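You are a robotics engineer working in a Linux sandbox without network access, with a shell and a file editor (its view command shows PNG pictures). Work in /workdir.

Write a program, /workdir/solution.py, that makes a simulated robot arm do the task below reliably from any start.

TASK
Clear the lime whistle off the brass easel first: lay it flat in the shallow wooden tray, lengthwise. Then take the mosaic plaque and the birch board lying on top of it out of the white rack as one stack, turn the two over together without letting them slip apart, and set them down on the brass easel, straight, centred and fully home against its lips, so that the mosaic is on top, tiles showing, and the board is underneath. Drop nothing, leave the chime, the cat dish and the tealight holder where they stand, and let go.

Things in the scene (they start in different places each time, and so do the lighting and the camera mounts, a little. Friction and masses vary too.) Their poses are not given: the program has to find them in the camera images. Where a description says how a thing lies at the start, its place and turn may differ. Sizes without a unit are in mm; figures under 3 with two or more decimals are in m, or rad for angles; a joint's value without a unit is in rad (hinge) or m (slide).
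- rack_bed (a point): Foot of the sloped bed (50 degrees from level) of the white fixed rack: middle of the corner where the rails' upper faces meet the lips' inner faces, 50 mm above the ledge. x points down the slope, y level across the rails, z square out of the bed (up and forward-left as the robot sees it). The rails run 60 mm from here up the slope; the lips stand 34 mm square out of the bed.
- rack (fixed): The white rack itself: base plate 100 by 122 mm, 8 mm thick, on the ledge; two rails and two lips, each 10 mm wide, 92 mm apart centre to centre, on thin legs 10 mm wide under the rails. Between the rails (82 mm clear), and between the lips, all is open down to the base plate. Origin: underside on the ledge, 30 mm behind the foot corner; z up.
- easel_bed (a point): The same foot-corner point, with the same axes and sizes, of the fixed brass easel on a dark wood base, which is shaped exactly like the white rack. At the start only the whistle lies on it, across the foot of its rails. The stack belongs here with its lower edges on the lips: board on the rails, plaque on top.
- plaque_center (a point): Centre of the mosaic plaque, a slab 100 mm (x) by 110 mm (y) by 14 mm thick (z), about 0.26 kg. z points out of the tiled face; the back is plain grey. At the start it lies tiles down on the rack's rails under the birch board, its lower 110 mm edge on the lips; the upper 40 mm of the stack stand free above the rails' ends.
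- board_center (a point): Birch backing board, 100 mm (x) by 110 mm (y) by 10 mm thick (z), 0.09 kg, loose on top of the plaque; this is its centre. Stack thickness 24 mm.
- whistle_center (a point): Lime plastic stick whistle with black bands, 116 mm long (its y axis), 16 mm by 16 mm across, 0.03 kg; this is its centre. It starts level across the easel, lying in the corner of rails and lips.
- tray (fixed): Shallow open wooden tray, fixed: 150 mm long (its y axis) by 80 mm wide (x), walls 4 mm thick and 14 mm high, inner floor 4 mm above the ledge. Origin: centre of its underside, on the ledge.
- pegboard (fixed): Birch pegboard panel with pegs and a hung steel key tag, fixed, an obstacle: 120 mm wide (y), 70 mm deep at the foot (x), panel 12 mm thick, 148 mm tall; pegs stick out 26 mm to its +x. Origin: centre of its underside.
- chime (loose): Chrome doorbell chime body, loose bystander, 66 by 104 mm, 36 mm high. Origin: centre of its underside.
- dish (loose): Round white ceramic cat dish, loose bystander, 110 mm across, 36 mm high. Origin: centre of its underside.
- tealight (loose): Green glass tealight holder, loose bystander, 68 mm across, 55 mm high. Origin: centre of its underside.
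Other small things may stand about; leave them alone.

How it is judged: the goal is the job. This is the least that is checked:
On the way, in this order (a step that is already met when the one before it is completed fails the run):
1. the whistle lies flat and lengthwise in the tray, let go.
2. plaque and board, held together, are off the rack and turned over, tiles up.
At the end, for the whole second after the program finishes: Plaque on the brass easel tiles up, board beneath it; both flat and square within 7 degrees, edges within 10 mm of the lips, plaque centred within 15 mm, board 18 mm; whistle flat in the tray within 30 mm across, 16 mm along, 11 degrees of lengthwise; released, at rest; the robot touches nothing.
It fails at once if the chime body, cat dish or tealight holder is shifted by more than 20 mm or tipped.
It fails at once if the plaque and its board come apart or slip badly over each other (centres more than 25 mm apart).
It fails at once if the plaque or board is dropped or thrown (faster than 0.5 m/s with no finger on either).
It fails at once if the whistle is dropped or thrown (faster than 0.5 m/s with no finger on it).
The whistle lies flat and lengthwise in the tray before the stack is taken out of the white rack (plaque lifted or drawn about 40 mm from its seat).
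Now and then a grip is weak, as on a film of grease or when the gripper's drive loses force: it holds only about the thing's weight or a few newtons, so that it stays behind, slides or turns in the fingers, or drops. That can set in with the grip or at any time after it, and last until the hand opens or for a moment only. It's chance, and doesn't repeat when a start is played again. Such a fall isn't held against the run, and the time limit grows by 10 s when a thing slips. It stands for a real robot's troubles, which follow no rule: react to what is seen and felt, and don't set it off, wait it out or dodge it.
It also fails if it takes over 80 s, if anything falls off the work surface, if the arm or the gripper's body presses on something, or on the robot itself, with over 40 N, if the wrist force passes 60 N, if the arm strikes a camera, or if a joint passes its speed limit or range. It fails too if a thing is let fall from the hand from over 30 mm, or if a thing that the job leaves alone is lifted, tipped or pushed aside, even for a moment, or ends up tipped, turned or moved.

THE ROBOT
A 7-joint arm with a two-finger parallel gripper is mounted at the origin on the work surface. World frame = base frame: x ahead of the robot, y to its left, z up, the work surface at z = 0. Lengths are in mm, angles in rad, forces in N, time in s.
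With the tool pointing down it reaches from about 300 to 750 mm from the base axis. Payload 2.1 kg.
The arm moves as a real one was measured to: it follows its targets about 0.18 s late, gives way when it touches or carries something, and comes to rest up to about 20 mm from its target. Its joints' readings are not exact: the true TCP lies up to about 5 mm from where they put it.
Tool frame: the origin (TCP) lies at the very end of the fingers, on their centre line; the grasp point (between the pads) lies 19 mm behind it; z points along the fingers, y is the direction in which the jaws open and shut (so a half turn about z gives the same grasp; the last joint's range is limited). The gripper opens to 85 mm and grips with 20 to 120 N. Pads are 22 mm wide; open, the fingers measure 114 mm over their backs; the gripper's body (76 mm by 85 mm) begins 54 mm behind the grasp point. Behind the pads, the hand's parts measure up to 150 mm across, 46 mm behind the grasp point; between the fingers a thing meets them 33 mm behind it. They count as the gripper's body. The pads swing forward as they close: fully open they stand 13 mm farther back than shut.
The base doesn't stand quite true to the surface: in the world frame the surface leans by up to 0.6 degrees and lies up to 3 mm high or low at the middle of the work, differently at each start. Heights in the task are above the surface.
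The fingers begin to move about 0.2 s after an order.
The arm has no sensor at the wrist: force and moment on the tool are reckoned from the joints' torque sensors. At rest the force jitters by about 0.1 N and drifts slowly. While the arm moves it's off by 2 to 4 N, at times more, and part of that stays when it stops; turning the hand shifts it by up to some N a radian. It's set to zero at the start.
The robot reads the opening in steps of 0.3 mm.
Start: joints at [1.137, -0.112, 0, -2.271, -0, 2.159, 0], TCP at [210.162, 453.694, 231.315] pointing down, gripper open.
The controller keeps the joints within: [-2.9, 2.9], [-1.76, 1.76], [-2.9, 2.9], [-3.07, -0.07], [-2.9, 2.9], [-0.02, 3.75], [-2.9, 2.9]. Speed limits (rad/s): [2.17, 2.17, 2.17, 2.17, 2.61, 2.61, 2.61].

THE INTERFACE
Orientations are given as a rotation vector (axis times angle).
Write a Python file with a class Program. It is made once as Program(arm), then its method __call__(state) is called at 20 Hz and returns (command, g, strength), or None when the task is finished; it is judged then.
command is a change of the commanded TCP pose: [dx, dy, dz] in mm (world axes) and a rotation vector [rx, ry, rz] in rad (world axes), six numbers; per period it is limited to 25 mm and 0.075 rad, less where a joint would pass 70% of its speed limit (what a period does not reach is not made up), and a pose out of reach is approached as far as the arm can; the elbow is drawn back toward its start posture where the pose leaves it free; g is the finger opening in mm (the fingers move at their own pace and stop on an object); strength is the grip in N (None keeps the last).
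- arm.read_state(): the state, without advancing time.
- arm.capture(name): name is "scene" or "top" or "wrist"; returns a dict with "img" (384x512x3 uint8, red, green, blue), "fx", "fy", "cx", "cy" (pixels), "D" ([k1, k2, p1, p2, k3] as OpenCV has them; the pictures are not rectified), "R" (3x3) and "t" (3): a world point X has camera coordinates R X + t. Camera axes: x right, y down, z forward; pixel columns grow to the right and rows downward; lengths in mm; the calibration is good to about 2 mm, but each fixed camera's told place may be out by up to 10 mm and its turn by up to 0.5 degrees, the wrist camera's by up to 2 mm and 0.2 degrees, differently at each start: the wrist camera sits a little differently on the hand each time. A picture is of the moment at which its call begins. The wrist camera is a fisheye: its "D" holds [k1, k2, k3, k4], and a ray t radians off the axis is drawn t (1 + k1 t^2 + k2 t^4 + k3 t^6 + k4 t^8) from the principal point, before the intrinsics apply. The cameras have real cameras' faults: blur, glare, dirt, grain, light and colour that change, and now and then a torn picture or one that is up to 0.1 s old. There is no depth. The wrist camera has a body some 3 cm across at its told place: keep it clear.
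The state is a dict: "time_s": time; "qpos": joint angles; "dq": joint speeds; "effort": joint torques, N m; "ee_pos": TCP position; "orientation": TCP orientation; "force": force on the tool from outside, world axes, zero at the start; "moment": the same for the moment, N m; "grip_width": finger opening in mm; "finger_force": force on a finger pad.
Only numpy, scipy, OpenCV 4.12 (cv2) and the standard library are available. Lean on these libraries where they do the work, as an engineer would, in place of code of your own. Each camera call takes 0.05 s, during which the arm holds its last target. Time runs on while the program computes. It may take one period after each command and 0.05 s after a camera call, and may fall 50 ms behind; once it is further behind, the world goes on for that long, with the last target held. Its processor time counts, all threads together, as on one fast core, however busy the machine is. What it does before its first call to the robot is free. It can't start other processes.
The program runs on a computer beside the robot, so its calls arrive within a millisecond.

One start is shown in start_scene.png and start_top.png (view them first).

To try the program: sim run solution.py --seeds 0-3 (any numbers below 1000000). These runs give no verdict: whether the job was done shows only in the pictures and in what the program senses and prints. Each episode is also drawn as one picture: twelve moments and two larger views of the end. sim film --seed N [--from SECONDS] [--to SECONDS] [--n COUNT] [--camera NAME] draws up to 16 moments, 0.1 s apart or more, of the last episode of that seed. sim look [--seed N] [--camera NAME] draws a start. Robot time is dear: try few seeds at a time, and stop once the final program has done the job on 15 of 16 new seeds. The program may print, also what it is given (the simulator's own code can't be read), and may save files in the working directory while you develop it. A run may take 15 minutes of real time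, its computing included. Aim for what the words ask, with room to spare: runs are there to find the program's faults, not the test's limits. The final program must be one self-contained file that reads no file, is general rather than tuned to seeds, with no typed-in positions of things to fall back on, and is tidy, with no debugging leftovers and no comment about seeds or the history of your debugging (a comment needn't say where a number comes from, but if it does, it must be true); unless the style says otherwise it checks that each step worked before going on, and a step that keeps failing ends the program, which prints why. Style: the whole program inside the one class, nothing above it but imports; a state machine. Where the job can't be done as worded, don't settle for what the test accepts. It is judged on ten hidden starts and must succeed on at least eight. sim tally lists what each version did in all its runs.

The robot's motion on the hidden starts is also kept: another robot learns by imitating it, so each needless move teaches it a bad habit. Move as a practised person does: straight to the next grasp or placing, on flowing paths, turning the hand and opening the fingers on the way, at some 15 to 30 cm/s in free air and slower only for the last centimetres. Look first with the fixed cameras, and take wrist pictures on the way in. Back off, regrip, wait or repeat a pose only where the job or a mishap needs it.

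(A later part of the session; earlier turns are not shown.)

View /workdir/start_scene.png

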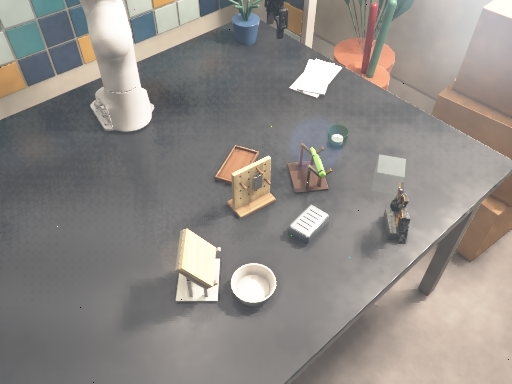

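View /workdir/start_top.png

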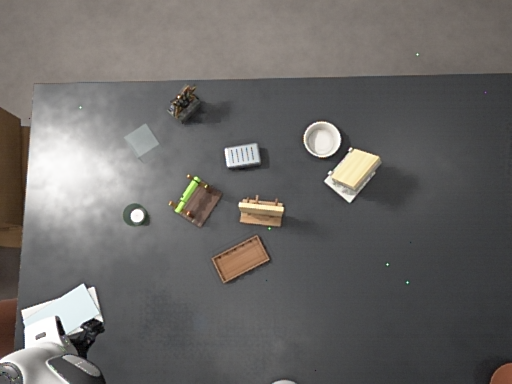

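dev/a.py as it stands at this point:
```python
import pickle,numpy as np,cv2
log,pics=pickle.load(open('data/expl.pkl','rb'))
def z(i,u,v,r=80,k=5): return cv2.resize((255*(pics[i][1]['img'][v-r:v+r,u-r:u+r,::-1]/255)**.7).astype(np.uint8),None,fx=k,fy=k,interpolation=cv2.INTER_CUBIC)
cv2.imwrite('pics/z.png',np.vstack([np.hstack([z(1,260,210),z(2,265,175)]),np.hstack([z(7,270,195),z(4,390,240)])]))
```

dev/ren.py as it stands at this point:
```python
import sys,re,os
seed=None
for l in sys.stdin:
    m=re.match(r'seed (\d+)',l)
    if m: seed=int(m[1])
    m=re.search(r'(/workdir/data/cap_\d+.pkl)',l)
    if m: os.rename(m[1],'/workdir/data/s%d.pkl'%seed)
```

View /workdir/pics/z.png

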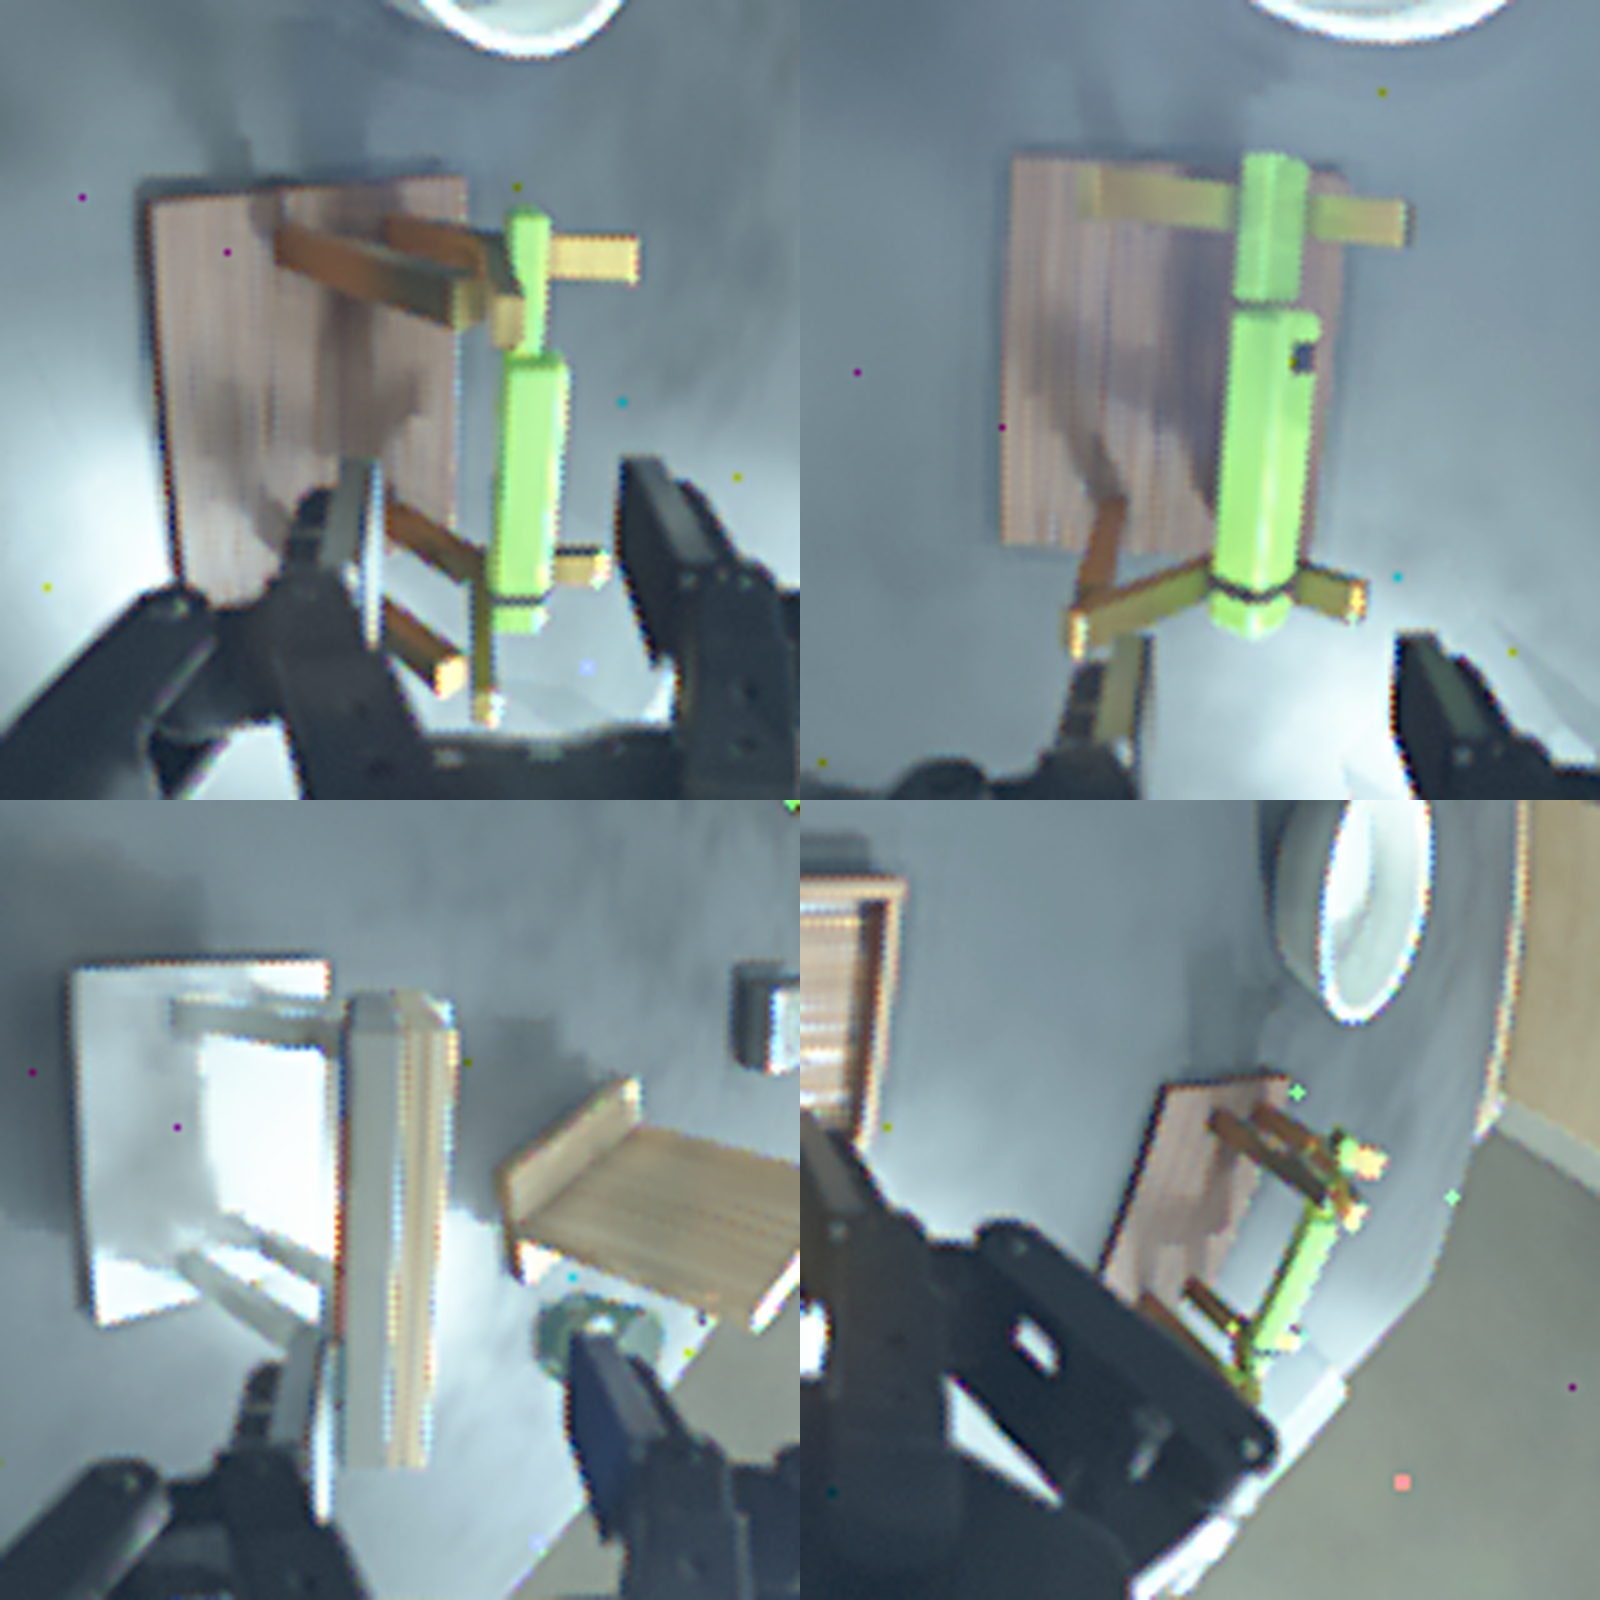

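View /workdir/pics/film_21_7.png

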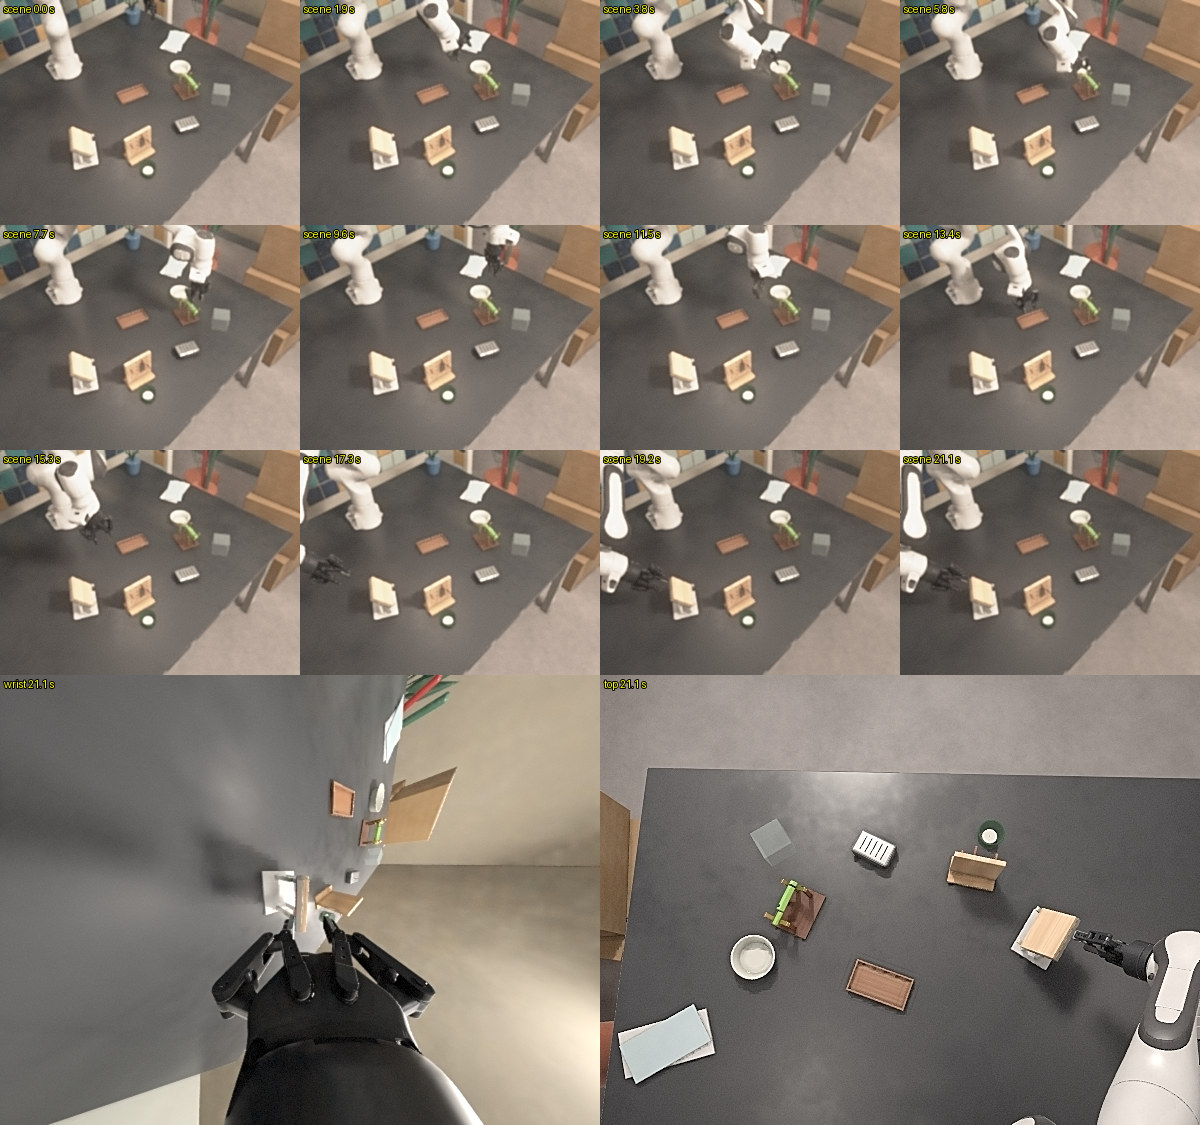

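```bash
cd /workdir; cat > dev/geo.py <<'E'
import pickle,numpy as np,cv2
from scipy.spatial.transform import Rotation as Ro
from scipy.optimize import least_squares
np.set_printoptions(precision=2,suppress=True,linewidth=200)
log,pics=pickle.load(open('data/expl.pkl','rb'))
def proj(c,X):
    p=X@np.array(c['R']).T+c['t'];r=np.hypot(p[:,0],p[:,1]);t=np.arctan2(r,p[:,2]);k=c['D']
    s=t*(1+k[0]*t**2+k[1]*t**4+k[2]*t**6+k[3]*t**8)/r
    return np.c_[p[:,0]*s*c['fx']+c['cx'],p[:,1]*s*c['fy']+c['cy']]
B=Ro.from_euler('y',50,degrees=True).as_matrix();F=np.array([30,0,50.])
def px(u,v,ox,oy,cu,cv): return np.array([(u-ox+.5)/5-.5+cu-80,(v-oy+.5)/5-.5+cv-80])
A=lambda u,v:(1,px(u,v,0,0,260,210)); Bq=lambda u,v:(2,px(u,v,800,0,265,175)); C=lambda u,v:(4,px(u,v,800,800,390,240))
bed=lambda *p:B@np.array(p)+F
def obs(q):
    bx,t,l1,l2,hl=q[4:9]
    return [(A(150,205),[bx-50,61,8]),(A(466,178),[bx+50,61,8]),(Bq(1013,157),[bx-50,61,8]),(Bq(1002,543),[bx-50,-61,8]),
     (C(1166,1086),[bx-50,61,8]),(C(1285,1076),[bx+50,61,8]),
     (A(638,237),bed(0,51,34)),(A(638,281),bed(0,41,34)),(Bq(1405,203),bed(0,51,34)),(Bq(1403,245),bed(0,41,34)),
     (A(522,297),bed(-60,51,0)),(A(521,346),bed(-60,41,0)),(A(494,297),bed(-60,51,-t)),(A(494,346),bed(-60,41,-t)),
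     (Bq(1087,614),bed(-60,-41,0)),(Bq(1086,655),bed(-60,-51,0)),(Bq(1352,582),bed(0,-41,34)),(Bq(1350,620),bed(0,-51,34)),
     (A(276,245),[l1,46,8]),(A(386,232),[l2,46,8]),(Bq(1105,500),[l1,-43,8]),(A(452,676),[l1+4,-46,hl]),(A(468,303),[l1+4,46,hl]),(C(1212,1118),[l1,46,8]),(C(1256,1110),[l2,46,8])]
def res(q):
    R=Ro.from_euler('z',q[3]).as_matrix()
    return np.concatenate([proj(pics[i][1],(R@np.array(P,float)+q[:3])[None])[0]-uv for (i,uv),P in obs(q)])
r=least_squares(res,[580,335,0,1.2,0,6,-10,20,80],loss='soft_l1');print(r.x,np.degrees(r.x[3]));print(r.fun.reshape(-1,2).T)
E
python3 dev/geo.py
```

```text
[584.3  331.43   4.64   1.16   4.7    5.47 -10.32  25.99  78.61] 66.4496265908734
[[-0.35 -0.4   0.24 -0.17  1.82  2.18 -0.87 -1.54  0.89  0.43  0.68  0.18  0.27 -0.33 -0.58 -0.57  1.7   0.91 -0.23  0.09  1.22 -0.67  0.23  0.11 -0.  ]
 [-0.19  0.7  -3.2  -2.27  0.09 -0.03  2.45  1.33 -2.   -1.67  0.95  1.7   0.72  1.5  -2.13 -2.16 -0.94 -1.23  1.13  1.23 -2.82  0.08  0.67 -0.33  0.11]]
```

```bash
cd /workdir; cat >> dev/geo.py <<'E'
def res(q):
    R=Ro.from_euler('z',q[3]).as_matrix();o={1:0,2:q[9:12],4:q[12:15]}
    return np.concatenate([proj(pics[i][1],(R@np.array(P,float)+q[:3]+o[i])[None])[0]-uv for (i,uv),P in obs(q)]+[q[9:]*.1])
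r=least_squares(res,np.r_[r.x,np.zeros(6)],loss='soft_l1');print(r.x,np.degrees(r.x[3]));print(r.fun[:-6].reshape(-1,2).T)
for st,w in pics:
    Rt=Ro.from_rotvec(st['orientation']).as_matrix();R=np.array(w['R'])
    print(Rt.T@(-R.T@w['t']-st['ee_pos']),np.degrees(Ro.from_matrix(R@Rt).as_rotvec()))
# lag fit
t=np.array([l[0]['time_s'] for l in log]);P=np.array([l[0]['ee_pos'] for l in log]);Cm=np.array([l[1] for l in log])
tt=np.arange(0,t[-1],.005);c=Cm[np.clip(np.searchsorted(t,tt,'right'),0,len(t)-1)]
from scipy.signal import lfilter
for d in (0,.03,.06,.09,.12,.15):
  o=[]
  for tau in (.03,.06,.09,.12,.15,.18):
    a=np.exp(-.005/tau);y=lfilter([1-a],[1,-a],c-c[0],axis=0)+c[0]
    e=P-np.array([np.interp(t-d,tt,y[:,k]) for k in range(3)]).T
    o.append([e.std(0).mean(),np.diff(e[::4],axis=0).std()])
  print(d,np.array(o).T.ravel())
E
python3 dev/geo.py
```

```text
[584.3  331.43   4.64   1.16   4.7    5.47 -10.32  25.99  78.61] 66.4496265908734
[[-0.35 -0.4   0.24 -0.17  1.82  2.18 -0.87 -1.54  0.89  0.43  0.68  0.18  0.27 -0.33 -0.58 -0.57  1.7   0.91 -0.23  0.09  1.22 -0.67  0.23  0.11 -0.  ]
 [-0.19  0.7  -3.2  -2.27  0.09 -0.03  2.45  1.33 -2.   -1.67  0.95  1.7   0.72  1.5  -2.13 -2.16 -0.94 -1.23  1.13  1.23 -2.82  0.08  0.67 -0.33  0.11]]
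[583.72 332.85   4.47   1.17   4.65   5.75 -11.5   25.9   79.47   3.5   -3.    -1.34   1.28  -1.85  -1.65] 67.13562363947506
[[-0.19 -0.29 -0.43  0.28  0.73  1.45 -0.66 -1.26 -0.43 -0.79  0.96  0.55  0.25 -0.25 -0.31 -0.18  1.32  0.64 -0.74  0.28  0.6   0.01  0.24 -1.09 -0.79]
 [-0.68 -0.47 -0.61 -0.37  0.39 -0.25  1.03 -0.09  0.21  0.51 -0.22  0.52 -0.4   0.36  0.1  -0.11  0.52  0.12  0.44  0.22 -1.08 -0.41 -0.08 -0.22  0.  ]]
[ -82.24   14.49 -142.  ] [ 14.39 -14.45  89.15]
[ -82.24   14.49 -142.  ] [ 14.4  -14.45  89.15]
[ -82.24   14.49 -142.  ] [ 14.39 -14.45  89.15]
[ -82.24   14.49 -142.  ] [ 14.4  -14.45  89.15]
[ -82.24   14.49 -142.  ] [ 14.39 -14.45  89.15]
[ -82.24   14.49 -142.  ] [ 14.39 -14.45  89.15]
[ -82.24   14.49 -142.  ] [ 14.39 -14.45  89.15]
[ -82.24   14.49 -142.  ] [ 14.4  -14.45  89.15]
0 [13.88 12.08 10.31  8.64  7.14  5.95  4.88  4.25  3.63  3.09  2.65  2.35]
0.03 [12.36 10.46  8.69  7.1   5.81  5.02  4.36  3.68  3.07  2.56  2.21  2.04]
0.06 [10.14  8.5   6.92  5.6   4.77  4.7   3.58  3.    2.46  2.06  1.87  1.9 ]
0.09 [8.75 7.01 5.58 4.66 4.55 5.17 3.08 2.47 2.   1.75 1.77 1.99]
0.12 [6.98 5.53 4.57 4.44 5.1  6.22 2.46 1.96 1.67 1.67 1.91 2.29]
0.15 [5.4  4.48 4.39 5.1  6.25 7.63 1.91 1.61 1.6  1.87 2.28 2.74]
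```

```bash
cd /workdir; cat > dev/vis.py <<'E'
import itertools
import cv2
import numpy as np
from scipy import ndimage
from scipy.spatial.transform import Rotation


class Program:
    SLOPE = np.radians(50)
    RAIL_Y = 46.0

    @staticmethod
    def pose(position=(0, 0, 0), rotvec=(0, 0, 0)):
        T = np.eye(4)
        T[:3, :3] = cv2.Rodrigues(np.array(rotvec, float))[0]
        T[:3, 3] = position
        return T

    @staticmethod
    def apply(T, points):
        return points @ T[:3, :3].T + T[:3, 3]

    def box(self, x, y, z, frame=None):
        """A box given by its extents in a frame, as (pose of its centre, half sizes)."""
        lo, hi = np.sort([x, y, z]).T
        T = self.pose((lo + hi) / 2)
        return T if frame is None else frame @ T, (hi - lo) / 2

    @staticmethod
    def placed(T, boxes):
        return [(T @ B, half) for B, half in boxes]

    def shape(self, boxes, spacing=5.0):
        """Boxes with points along their edges, each with its direction and its two faces' normals."""
        rows = []
        for T, half in boxes:
            for k, a, b in itertools.product(range(3), (-1, 1), (-1, 1)):
                i, j = (k + 1) % 3, (k + 2) % 3
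                n = max(1, round(2 * half[k] / spacing))
                base = T[:3, 3] + a * half[i] * T[:3, i] + b * half[j] * T[:3, j]
                for s in ((np.arange(n) + 0.5) * 2 / n - 1) * half[k]:
                    rows.append([base + s * T[:3, k], T[:3, k], a * T[:3, i], b * T[:3, j]])
        points, along, face_a, face_b = np.array(rows).transpose(1, 0, 2)
        return dict(boxes=boxes, points=points, along=along, face_a=face_a, face_b=face_b)

    def build_models(self):
        box = self.box
        bed = self.bed = self.pose((30, 0, 50), (0, self.SLOPE, 0))
        stand = [box((-45, 55), (-61, 61), (0, 8))]
        for y in ((-51, -41), (41, 51)):
            stand += [box((-60, 0), y, (-6, 0), bed), box((0, 6), y, (-6, 34), bed),
                      box((-13, -5), y, (8, 80)), box((22, 30), y, (8, 44))]
        stack = [box((-50, 50), (-55, 55), (-12, 2)), box((-50, 50), (-55, 55), (2, 12))]
        whistle = [box((-7, 7), (-58, 58), (-7, 7))]
        self.stack_seat = bed @ self.pose((-50, 0, 12))
        self.whistle_seat = bed @ self.pose((-8, 0, 8))
        tray = [box((-40, 40), (-75, 75), (0, 4)),
                box((-40, -36), (-75, 75), (0, 14)), box((36, 40), (-75, 75), (0, 14)),
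                box((-40, 40), (-75, -71), (0, 14)), box((-40, 40), (71, 75), (0, 14))]
        pegboard = [box((-35, 35), (-60, 60), (0, 10)), box((-6, 6), (-60, 60), (10, 148))]
        self.models = {
            "easel": self.shape(stand + self.placed(self.whistle_seat, whistle)),
            "rack": self.shape(stand + self.placed(self.stack_seat, stack)),
            "tray": self.shape(tray), "pegboard": self.shape(pegboard),
            "stand": self.shape(stand), "stack": self.shape(stack, 3.0), "whistle": self.shape(whistle)}

    # ------------------------------------------------------------------ cameras

    @staticmethod
    def eye(view):
        return -view["R"].T @ view["t"]

    @staticmethod
    def project(view, points):
        p = points @ view["R"].T + view["t"]
        r = np.hypot(p[..., 0], p[..., 1]) + 1e-9
        D = view["D"]
        if len(D) == 4:
            t = np.arctan2(r, p[..., 2])
            scale = t * np.polyval([D[3], D[2], D[1], D[0], 1], t * t) / r
        else:
            depth = np.maximum(p[..., 2], 1.0)
            scale = np.polyval([D[4], D[1], D[0], 1], (r / depth) ** 2) / depth
        return p[..., :2] * scale[..., None] * [view["fx"], view["fy"]] + [view["cx"], view["cy"]]

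    @staticmethod
    def hidden(points, eye, boxes):
        """Which points have a box between them and the eye."""
        T = np.array([B for B, _ in boxes])
        half = np.array([h for _, h in boxes])[:, None] - 0.2
        start = (points - T[:, None, :3, 3]) @ T[:, :3, :3]
        ray = (eye - points) @ T[:, :3, :3] + 1e-9
        a, b = (-half - start) / ray, (half - start) / ray
        enter, leave = np.minimum(a, b).max(2), np.maximum(a, b).min(2)
        return ((enter < leave) & (leave > 0) & (enter < 1)).any(0)

    def visible_edges(self, view, model, T, others=()):
        """The model's edge points that the view sees: world points, pixels and image normals."""
        eye = self.apply(np.linalg.inv(T), self.eye(view))
        sight = eye - model["points"]
        facing_a, facing_b = (sight * model["face_a"]).sum(1) > 0, (sight * model["face_b"]).sum(1) > 0
        index = np.flatnonzero(facing_a | facing_b)
        boxes = model["boxes"] + self.placed(np.linalg.inv(T), others)
        index = index[~self.hidden(model["points"][index], eye, boxes)]
        outward = (model["face_a"] + model["face_b"])[index]
        points = self.apply(T, model["points"][index])
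        pixels = self.project(view, points)
        tangent = self.project(view, points + model["along"][index] @ T[:3, :3].T) - pixels
        length = np.linalg.norm(tangent, axis=1)
        normals = tangent[:, ::-1] * [-1, 1] / (length[:, None] + 1e-9)
        # Edges seen end-on count little, creases less than outlines.
        weight = length / (length.max(initial=0) + 1e-9) * np.where(facing_a[index] & facing_b[index], 0.5, 1.0)
        return points, pixels, normals, weight

    @staticmethod
    def prepare(view):
        """Add the picture's gradients, in lightness and two colour axes, scaled by their grain."""
        img = cv2.GaussianBlur(np.sqrt(view["img"].astype(np.float32) + 10), (0, 0), 0.7)
        img = cv2.transform(img, np.array([[.3, .5, .2], [.7, 0, -.7], [-.4, .8, -.4]], np.float32))
        gx, gy = (cv2.Sobel(img, -1, dx, 1 - dx, scale=1 / 8) for dx in (1, 0))
        grain = np.median(np.abs(gy[100:290:3, 120:400:3]).reshape(-1, 3), axis=0)
        gain = np.diag(1 / np.hypot(4 * grain, 0.15)).astype(np.float32)
        view["gx"], view["gy"] = cv2.transform(gx, gain), cv2.transform(gy, gain)
        return view

    @staticmethod
    def edge_strength(gx, gy, nx, ny):
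        """0..1: how much of an edge with the normal (nx, ny) there is."""
        ones = np.ones(3, np.float32)
        across = (gx * nx + gy * ny) ** 2 @ ones
        along = (gx * ny - gy * nx) ** 2 @ ones
        return across / (across + 4 * along + 1 + np.sqrt(across))

    def edge_maps(self, view):
        gx, gy = view["gx"], view["gy"]
        maps = []
        for a in np.arange(8, dtype=np.float32) * np.float32(np.pi / 8):
            strength = self.edge_strength(gx, gy, np.cos(a), np.sin(a))
            maps.append(cv2.GaussianBlur(strength, (0, 0), 0.9) - 0.7 * cv2.blur(strength, (11, 11)))
        return maps

    def score_grid(self, view, maps, model, xs, ys, yaws):
        """How well the model's edges match the view when it stands at each (yaw, x, y)."""
        scores = np.zeros((len(yaws), len(xs), len(ys)), np.float32)
        K = np.array([[view["fx"], 0, view["cx"]], [0, view["fy"], view["cy"]], [0, 0, 1]])
        step = xs[1] - xs[0]
        for columns in np.array_split(np.arange(len(ys)), 3):
            centre = np.array([xs.mean(), ys[columns].mean(), 0])
            corner = np.array([xs[0], ys[columns[0]], 0]) - centre
            for k, yaw in enumerate(yaws):
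                points, _, normals, weight = self.visible_edges(view, model, self.pose(centre, (0, 0, yaw)))
                bins = np.round(np.arctan2(normals[:, 1], normals[:, 0]) * 8 / np.pi).astype(int) % 8
                H = np.empty((len(points), 3, 3))
                H[:, :, :2] = K @ view["R"][:, [1, 0]] * step
                H[:, :, 2] = ((points + corner) @ view["R"].T + view["t"]) @ K.T
                total = np.zeros((len(xs), len(columns)), np.float32)
                for h, b, w in zip(H, bins, weight):
                    part = cv2.warpPerspective(maps[b], h, total.shape[::-1], flags=cv2.WARP_INVERSE_MAP)
                    cv2.scaleAdd(part, w, total, total)
                scores[k][:, columns] = total / weight.sum()
        return scores

    def fit(self, view, model, T, axes, reach, others=(), frame=None):
        """Match the model's edges to a picture by moving it from the pose T.

        axes: which of the frame's (x, y, z, rx, ry, rz) may change; reach: how far each is expected to.
        Returns the pose, the share of edge found and the information matrix over the axes, or None.
        """
        reach = np.array(reach, float)
        basis = T[:3, :3] if frame is None else frame
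        moved = np.zeros(len(axes))
        for coarse in (True, False):
            points, pixels, normals, weight = self.visible_edges(view, model, T, others)
            keep = (np.abs(pixels - [256, 192]) < [250, 186]).all(1) & (np.hypot(*(pixels - [view["cx"], view["cy"]]).T) < (235 if len(view["D"]) == 4 else 400))
            if keep.sum() < 25:
                return None
            points, pixels, normals, weight = points[keep], pixels[keep], normals[keep], weight[keep]
            shifts = [basis[:, a] if a < 3 else np.cross(basis[:, a - 3], points - T[:3, 3]) * 0.01 for a in axes]
            J = np.array([((self.project(view, points + s) - pixels) * normals).sum(1) for s in shifts]).T
            J[:, np.array(axes) >= 3] *= 100
            span = int(min(np.abs(J * reach).sum(1).max() + 3, 40)) if coarse else 5
            offsets = np.arange(-span, span + 0.1, 0.5)
            where = (pixels[:, None] + offsets[:, None] * normals[:, None]).astype(np.float32)
            gx, gy = (cv2.remap(view[g], where, None, cv2.INTER_LINEAR) for g in ("gx", "gy"))
            nx, ny = normals.T.astype(np.float32)[..., None, None]
            strength = self.edge_strength(gx, gy, nx, ny)
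            if coarse:
                delta = self.search(strength, J, weight, reach, span)
            else:
                delta = np.zeros(len(axes))
            for sigma in (1.5, 1.2, 1.0, 0.8):
                near = np.exp(-0.5 * ((offsets - (J @ delta)[:, None]) / sigma) ** 2)
                pull = strength ** 3 * near
                mass = pull.sum(1) + 1e-9
                found = pull @ offsets / mass
                trust = weight * mass / (mass + 0.1)
                info = (J.T * trust) @ J * 0.1
                prior = 1 / reach ** 2
                delta = np.linalg.solve(info + np.diag(prior), (J.T * trust) @ found * 0.1 - prior * moved)
            moved += delta
            full = np.zeros(6)
            full[list(axes)] = delta
            T = self.nudged(T, np.r_[basis @ full[:3], basis @ full[3:]])
        share = weight @ (strength * near).max(1) / weight.sum()
        return T, share, info

    @staticmethod
    def search(strength, J, weight, reach, span):
        """Best of a grid of small motions, given each edge point's strength along its normal."""
        smooth = cv2.GaussianBlur(strength, (9, 1), 1.8)
        rate = np.sqrt(weight @ J ** 2 / weight.sum())
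        counts = np.maximum(np.round(reach * rate / 1.1), 0)
        counts = np.floor(counts * min(1, (4000 / np.prod(2 * counts + 1)) ** (1 / len(reach))) + 0.5).astype(int)
        grid = np.array(np.meshgrid(*[np.linspace(-r, r, 2 * n + 1) if n else [0.] for r, n in zip(reach, counts)]))
        grid = grid.reshape(len(reach), -1)
        some = slice(None, None, 1 + len(J) // 200)
        columns = ((J[some] * 2).astype(np.float32) @ grid.astype(np.float32) + (2 * span + 0.5)).astype(np.int32)
        values = np.take_along_axis(smooth[some], columns.clip(0, smooth.shape[1] - 1), axis=1)
        score = weight[some].astype(np.float32) @ values / weight[some].sum()
        return grid[:, np.argmax(score - 0.01 * ((grid.T / reach) ** 2).sum(1))]

    def nudged(self, T, change):
        """The pose moved by a shift and a turn about its own origin, both in world axes."""
        out = self.pose(T[:3, 3] + change[:3], change[3:])
        out[:3, :3] = out[:3, :3] @ T[:3, :3]
        return out
E
cat > dev/util.py <<'E'
import pickle,numpy as np,cv2,time,sys
np.set_printoptions(precision=2,suppress=True,linewidth=200)
cv2.setNumThreads(1)
def yaw(T): return np.degrees(np.arctan2(T[1,0],T[0,0]))
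def draw(P,view,items,r=70,k=4,others=(),centre=None):
    m,T=items[0]; c=P.project(view,P.apply(T,m['points'])).mean(0) if centre is None else np.array(centre)
    M=np.array([[k,0,k*(r-c[0])],[0,k,k*(r-c[1])]])
    im=cv2.warpAffine((255*(view['img'][...,::-1]/255)**.75).astype(np.uint8),M,(2*r*k,2*r*k),flags=cv2.INTER_CUBIC)
    for (m,T),col in zip(items,[(0,0,255),(255,0,255),(255,255,0),(0,255,255)]):
        for p in P.visible_edges(view,m,T,others)[1]: cv2.circle(im,tuple(np.round(M@[*p,1]).astype(int)),1,col,-1)
    return im
def sheet(ims,n,fn='pics/z.png'):
    ims=list(ims)+[ims[0]*0]*(-len(ims)%n); cv2.imwrite(fn,np.vstack([np.hstack(ims[i:i+n]) for i in range(0,len(ims),n)]))
E
cat > dev/a.py <<'E'
from util import *
from vis import Program
P=Program();P.build_models()
log,pics=pickle.load(open('data/expl.pkl','rb'))
ims=[]
for i,n,p,y in [(0,'easel',(584,332,4),67),(1,'easel',(584,332,4),67),(2,'easel',(584,332,4),67),(3,'easel',(584,332,4),67),(4,'tray',(400,114,0),-20),(5,'tray',(400,114,0),-20),(6,'rack',(525,-280,0),60),(7,'rack',(525,-280,0),60),(7,'pegboard',(684,-117,0),-10)]:
    t=time.time();v=P.prepare(pics[i][1]);t1=time.time()
    T,sh,info=P.fit(v,P.models[n],P.pose(p,(0,0,np.radians(y))),(0,1,2,5),(20,20,6,.15));print(n,T[:3,3],yaw(T),sh,np.sqrt(np.diag(np.linalg.inv(info))),t1-t,time.time()-t1)
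    ims.append(draw(P,v,[(P.models[n],T)],r=66))
sheet(ims,3)
E
OMP_NUM_THREADS=1 python3 dev/a.py
```

View /workdir/pics/z.png

```text
easel [582.77 332.3    4.11] 67.15670187737572 0.5913766156145616 [1.82 0.93 2.27 0.01] 0.009832143783569336 0.016319990158081055
easel [584.11 334.26   4.32] 67.42893714627739 0.5607250320805677 [1.15 0.71 1.41 0.01] 0.005883455276489258 0.02419734001159668
easel [586.49 329.84   5.7 ] 66.91508900924732 0.5942303100167663 [0.48 0.63 1.97 0.01] 0.004077911376953125 0.020461320877075195
easel [590.23 325.75   4.54] 67.38856749838192 0.5725062937318063 [1.23 0.88 4.45 0.02] 0.004108428955078125 0.011028289794921875
tray [406.43 119.64  -1.06] -19.00711142092661 0.6954517856705272 [0.57 0.74 1.64 0.01] 0.004686594009399414 0.015933513641357422
tray [403.17 110.68   3.95] -18.872724102136914 0.7005175566715532 [0.83 2.13 4.4  0.01] 0.004001617431640625 0.008646965026855469
rack [ 517.5  -283.1    -2.75] 58.712510231594536 0.6086728714384133 [2.15 1.04 2.68 0.02] 0.005171298980712891 0.020437240600585938
rack [ 520.23 -282.91   -2.9 ] 59.45442746997094 0.5882197657586646 [1.49 0.88 1.82 0.01] 0.003929853439331055 0.022947072982788086
pegboard [ 684.87 -113.98   -1.9 ] -12.113995544730313 0.5780488088591809 [3.54 4.01 3.08 0.03] 0.0036537647247314453 0.006901979446411133
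```

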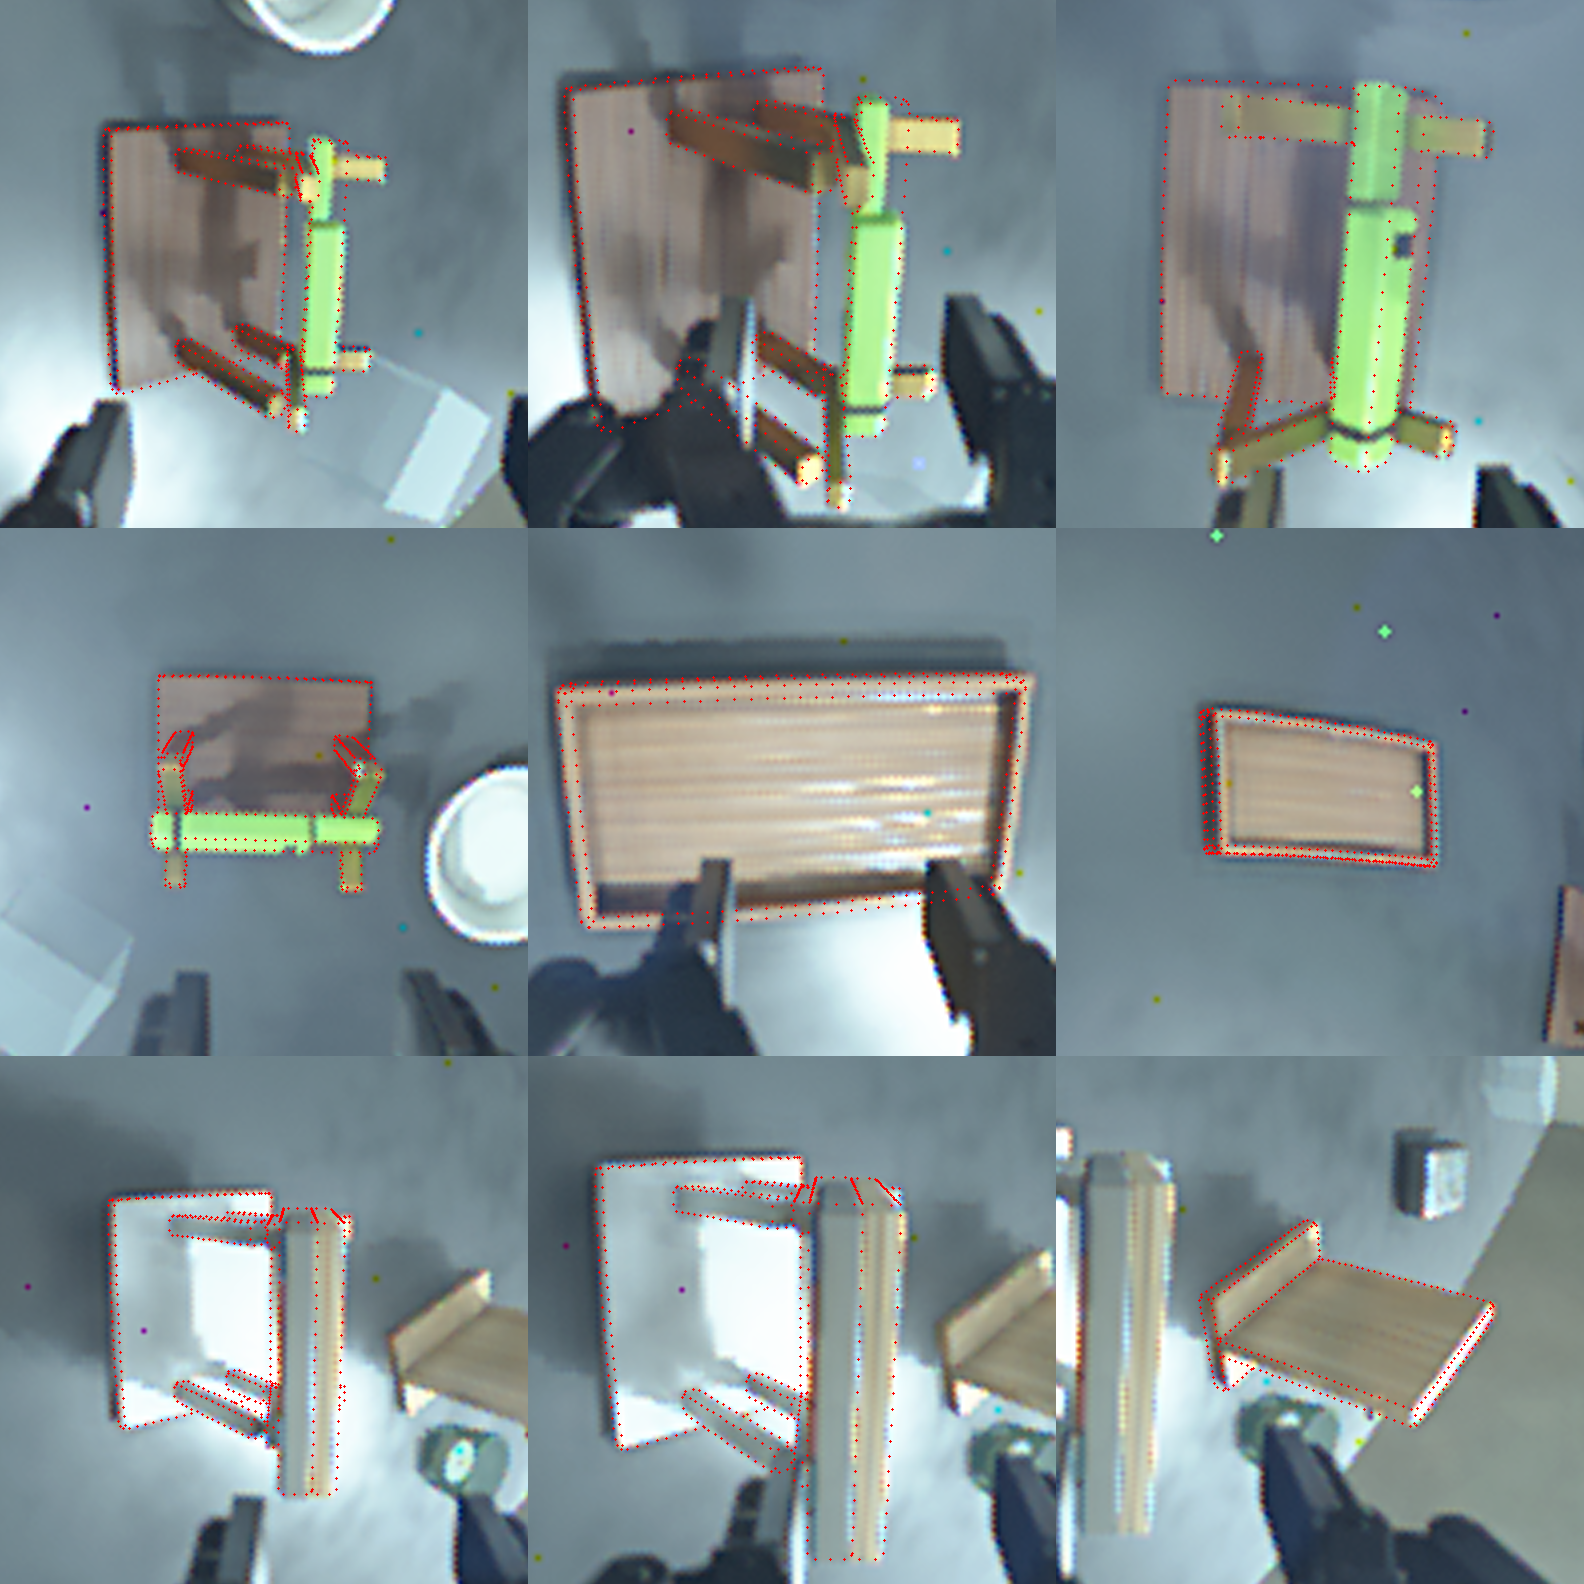

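```bash
cd /workdir; python3 - <<'E'
s=open('dev/vis.py').read()
s=s.replace("whistle = [box((-7, 7), (-58, 58), (-7, 7))]","whistle = [box((-7.5, 7.5), (-58, 22), (-7.5, 7.5)), box((-7.5, 7.5), (22, 58), (-7.5, 1.5))]")
open('dev/vis.py','w').write(s)
E
cat > dev/a.py <<'E'
from util import *
from vis import Program
from scipy import ndimage
from multiprocessing import Pool
P=Program();P.build_models()
xs=np.arange(280,800,6.);ys=np.arange(-520,521,6.)
Y={'easel':np.radians(np.arange(6,95,8)),'rack':np.radians(np.arange(6,95,8)),'tray':np.radians(np.arange(-90,90,9)),'pegboard':np.radians(np.arange(-63,64,9))}
def go(s):
    d=pickle.load(open('data/s%d.pkl'%s,'rb'));t=time.time()
    V=[P.prepare(dict(d[n][0],img=np.mean([c['img'] for c in d[n]],0))) for n in ('top','scene')]
    M=[P.edge_maps(v) for v in V];out='%d '%s;ims=[];items=[[],[]]
    for n in Y:
        m=P.shape(P.models[n]['boxes'],14.)
        S=[P.score_grid(v,mm,m,xs,ys,Y[n]) for v,mm in zip(V,M)]
        C=S[0]+ndimage.maximum_filter(S[1],(1,7,7))
        k,i,j=np.unravel_index(C.argmax(),C.shape);b=C.max()
        C[:,max(i-10,0):i+11,max(j-10,0):j+11]=0
        out+='| %s %d %d %d  %.2f(%.2f)/%.2f '%(n[:4],xs[i],ys[j],np.degrees(Y[n][k]),b,S[0][k,i,j],C.max())
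        for q,v in enumerate(V):
            T=P.fit(v,P.models[n],P.pose((xs[i],ys[j],0),(0,0,Y[n][k])),(0,1,5),(22,22,.12))[0];items[q].append((P.models[n],T))
    return out+'%.1fs'%(time.time()-t),draw(P,V[0],items[0],r=150,k=2,centre=(256,200))[130:-130]
R=Pool(4).map(go,range(20))
for r in R:print(r[0])
sheet([r[1] for r in R],3)
E
OMP_NUM_THREADS=1 python3 dev/a.py
```

View /workdir/pics/z.png

```text
multiprocessing.pool.RemoteTraceback: 
"""
Traceback (most recent call last):
  File "/workdir/dev/a.py", line 21, in go
    return out+'%.1fs'%(time.time()-t),draw(P,V[0],items[0],r=150,k=2,centre=(256,200))[130:-130]
                                       ~~~~^^^^^^^^^^^^^^^^^^^^^^^^^^^^^^^^^^^^^^^^^^^^
  File "/workdir/dev/util.py", line 8, in draw
    im=cv2.warpAffine((255*(view['img'][...,::-1]/255)**.75).astype(np.uint8),M,(2*r*k,2*r*k),flags=cv2.INTER_CUBIC)
cv2.error: OpenCV(4.12.0) /io/opencv/modules/imgproc/src/imgwarp.cpp:2729: error: (-215:Assertion failed) (M0.type() == CV_32F || M0.type() == CV_64F) && M0.rows == 2 && M0.cols == 3 in function 'warpAffine'

"""

The above exception was the direct cause of the following exception:

Traceback (most recent call last):
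  File "/workdir/dev/a.py", line 22, in <module>
    R=Pool(4).map(go,range(20))
cv2.error: OpenCV(4.12.0) /io/opencv/modules/imgproc/src/imgwarp.cpp:2729: error: (-215:Assertion failed) (M0.type() == CV_32F || M0.type() == CV_64F) && M0.rows == 2 && M0.cols == 3 in function 'warpAffine'
```

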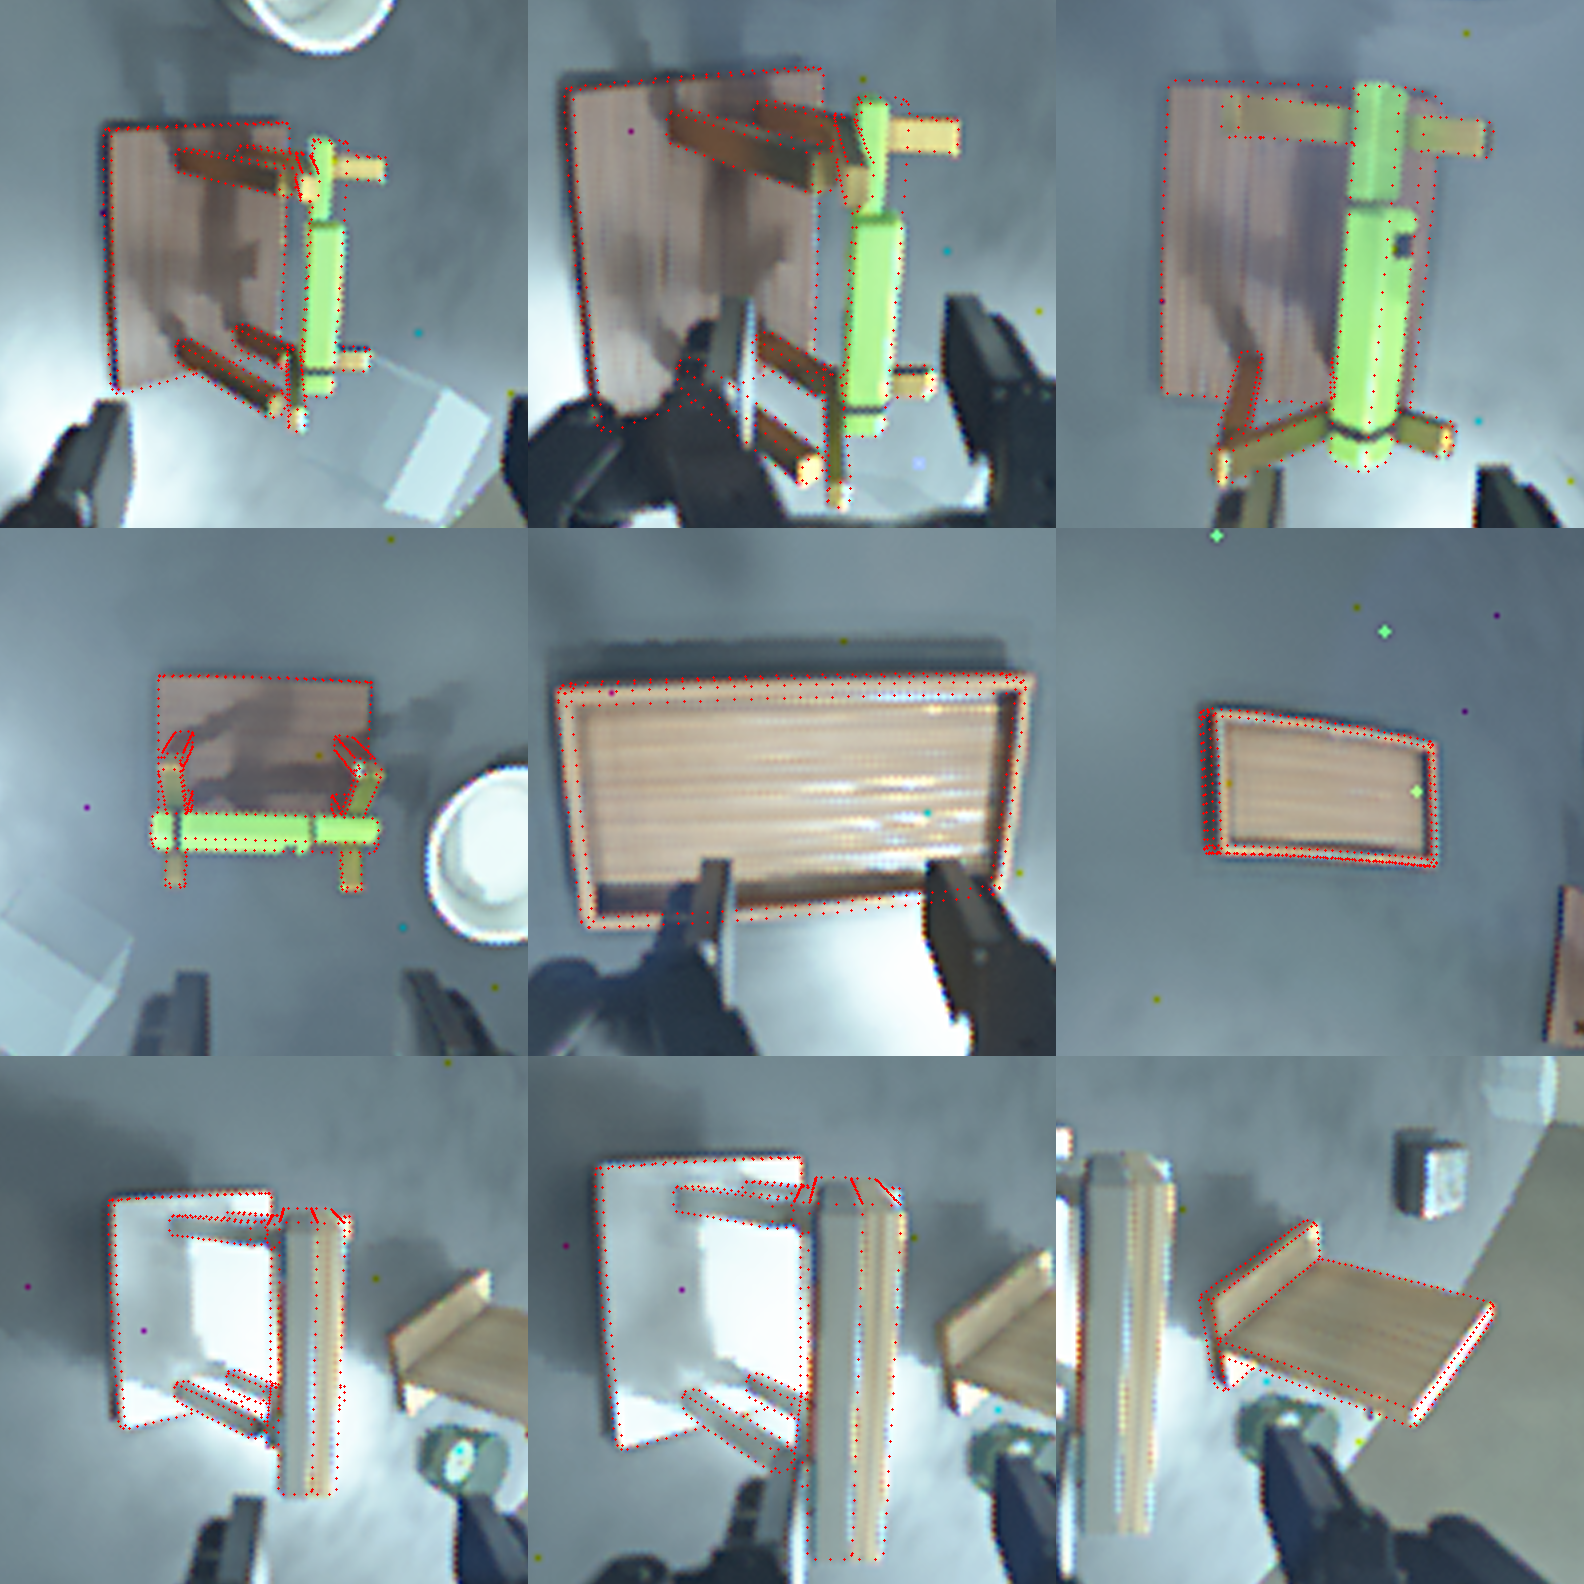

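```bash
cd /workdir; sed -i 's/else np.array(centre)/else np.array(centre,float)/' dev/util.py; OMP_NUM_THREADS=1 python3 dev/a.py
```

```text
0 | ease 496 -112 62  0.42(0.22)/0.24 | rack 526 302 38  0.42(0.24)/0.32 | tray 424 122 9  0.53(0.30)/0.38 | pegb 688 -28 9  0.51(0.27)/0.32 2.2s
1 | ease 490 338 54  0.38(0.19)/0.29 | rack 508 -328 62  0.53(0.30)/0.26 | tray 514 104 27  0.56(0.30)/0.47 | pegb 598 -82 0  0.67(0.42)/0.33 2.3s
2 | ease 484 -160 54  0.39(0.16)/0.34 | rack 460 290 46  0.57(0.25)/0.30 | tray 550 104 -9  0.53(0.27)/0.50 | pegb 682 -4 0  0.56(0.28)/0.47 1.8s
3 | ease 646 176 54  0.44(0.20)/0.33 | rack 478 -184 54  0.57(0.25)/0.31 | tray 430 8 27  0.59(0.31)/0.40 | pegb 700 20 18  0.55(0.27)/0.31 1.9s
4 | ease 466 -124 54  0.44(0.20)/0.41 | rack 592 326 78  0.53(0.27)/0.31 | tray 454 62 0  0.60(0.35)/0.42 | pegb 628 116 0  0.63(0.34)/0.31 2.2s
5 | ease 478 344 46  0.40(0.20)/0.27 | rack 598 -232 46  0.47(0.24)/0.31 | tray 514 -10 9  0.53(0.28)/0.45 | pegb 712 -40 18  0.60(0.37)/0.31 1.7s
6 | ease 532 278 78  0.34(0.14)/0.33 | rack 532 278 78  0.46(0.23)/0.22 | tray 436 -94 18  0.49(0.27)/0.36 | pegb 574 -76 -18  0.53(0.25)/0.29 1.7s
7 | ease 586 332 70  0.46(0.25)/0.32 | rack 526 -286 62  0.56(0.27)/0.35 | tray 406 122 -18  0.61(0.29)/0.40 | pegb 694 -106 -9  0.70(0.32)/0.35 1.7s
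8 | ease 538 -244 54  0.43(0.18)/0.39 | rack 604 146 62  0.58(0.30)/0.29 | tray 448 38 -18  0.63(0.32)/0.46 | pegb 652 -100 -18  0.65(0.31)/0.45 1.8s
9 | ease 628 158 70  0.43(0.18)/0.27 | rack 478 -220 38  0.43(0.12)/0.32 | tray 472 62 27  0.49(0.22)/0.37 | pegb 730 -28 18  0.46(0.21)/0.29 1.8s
10 | ease 610 -334 70  0.46(0.23)/0.29 | rack 646 206 46  0.46(0.23)/0.28 | tray 514 110 9  0.58(0.31)/0.42 | pegb 676 -82 -18  0.57(0.34)/0.36 1.9s
11 | ease 472 -76 54  0.39(0.14)/0.27 | rack 592 116 14  0.45(0.17)/0.27 | tray 400 104 0  0.54(0.29)/0.35 | pegb 652 -118 9  0.44(0.16)/0.32 1.8s
12 | ease 586 350 54  0.43(0.21)/0.32 | rack 574 -244 62  0.52(0.25)/0.31 | tray 448 104 -18  0.65(0.34)/0.48 | pegb 622 116 27  0.70(0.36)/0.34 2.4s
13 | ease 550 260 46  0.41(0.17)/0.28 | rack 484 -172 54  0.51(0.23)/0.31 | tray 556 62 18  0.54(0.28)/0.40 | pegb 652 -124 -9  0.58(0.31)/0.31 2.5s
14 | ease 478 158 62  0.40(0.21)/0.31 | rack 598 -220 70  0.52(0.29)/0.31 | tray 556 -28 9  0.53(0.28)/0.41 | pegb 706 68 9  0.55(0.26)/0.33 1.8s
15 | ease 610 -136 54  0.43(0.21)/0.39 | rack 514 248 70  0.52(0.29)/0.31 | tray 418 32 18  0.66(0.34)/0.45 | pegb 682 8 -27  0.65(0.28)/0.39 2.4s
16 | ease 472 326 70  0.46(0.26)/0.32 | rack 586 -196 78  0.51(0.24)/0.33 | tray 472 -88 -9  0.48(0.28)/0.40 | pegb 700 -34 -9  0.65(0.34)/0.33 1.8s
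17 | ease 568 -166 62  0.48(0.25)/0.35 | rack 568 152 70  0.49(0.28)/0.36 | tray 418 86 27  0.63(0.33)/0.41 | pegb 610 -10 0  0.57(0.36)/0.38 1.7s
18 | ease 466 122 62  0.46(0.22)/0.24 | rack 466 128 62  0.34(0.18)/0.33 | tray 550 -82 27  0.50(0.27)/0.36 | pegb 694 -40 18  0.55(0.31)/0.35 2.0s
19 | ease 658 170 62  0.50(0.27)/0.33 | rack 460 -178 46  0.57(0.29)/0.34 | tray 460 134 18  0.67(0.34)/0.43 | pegb 664 8 0  0.73(0.39)/0.34 1.9s
```

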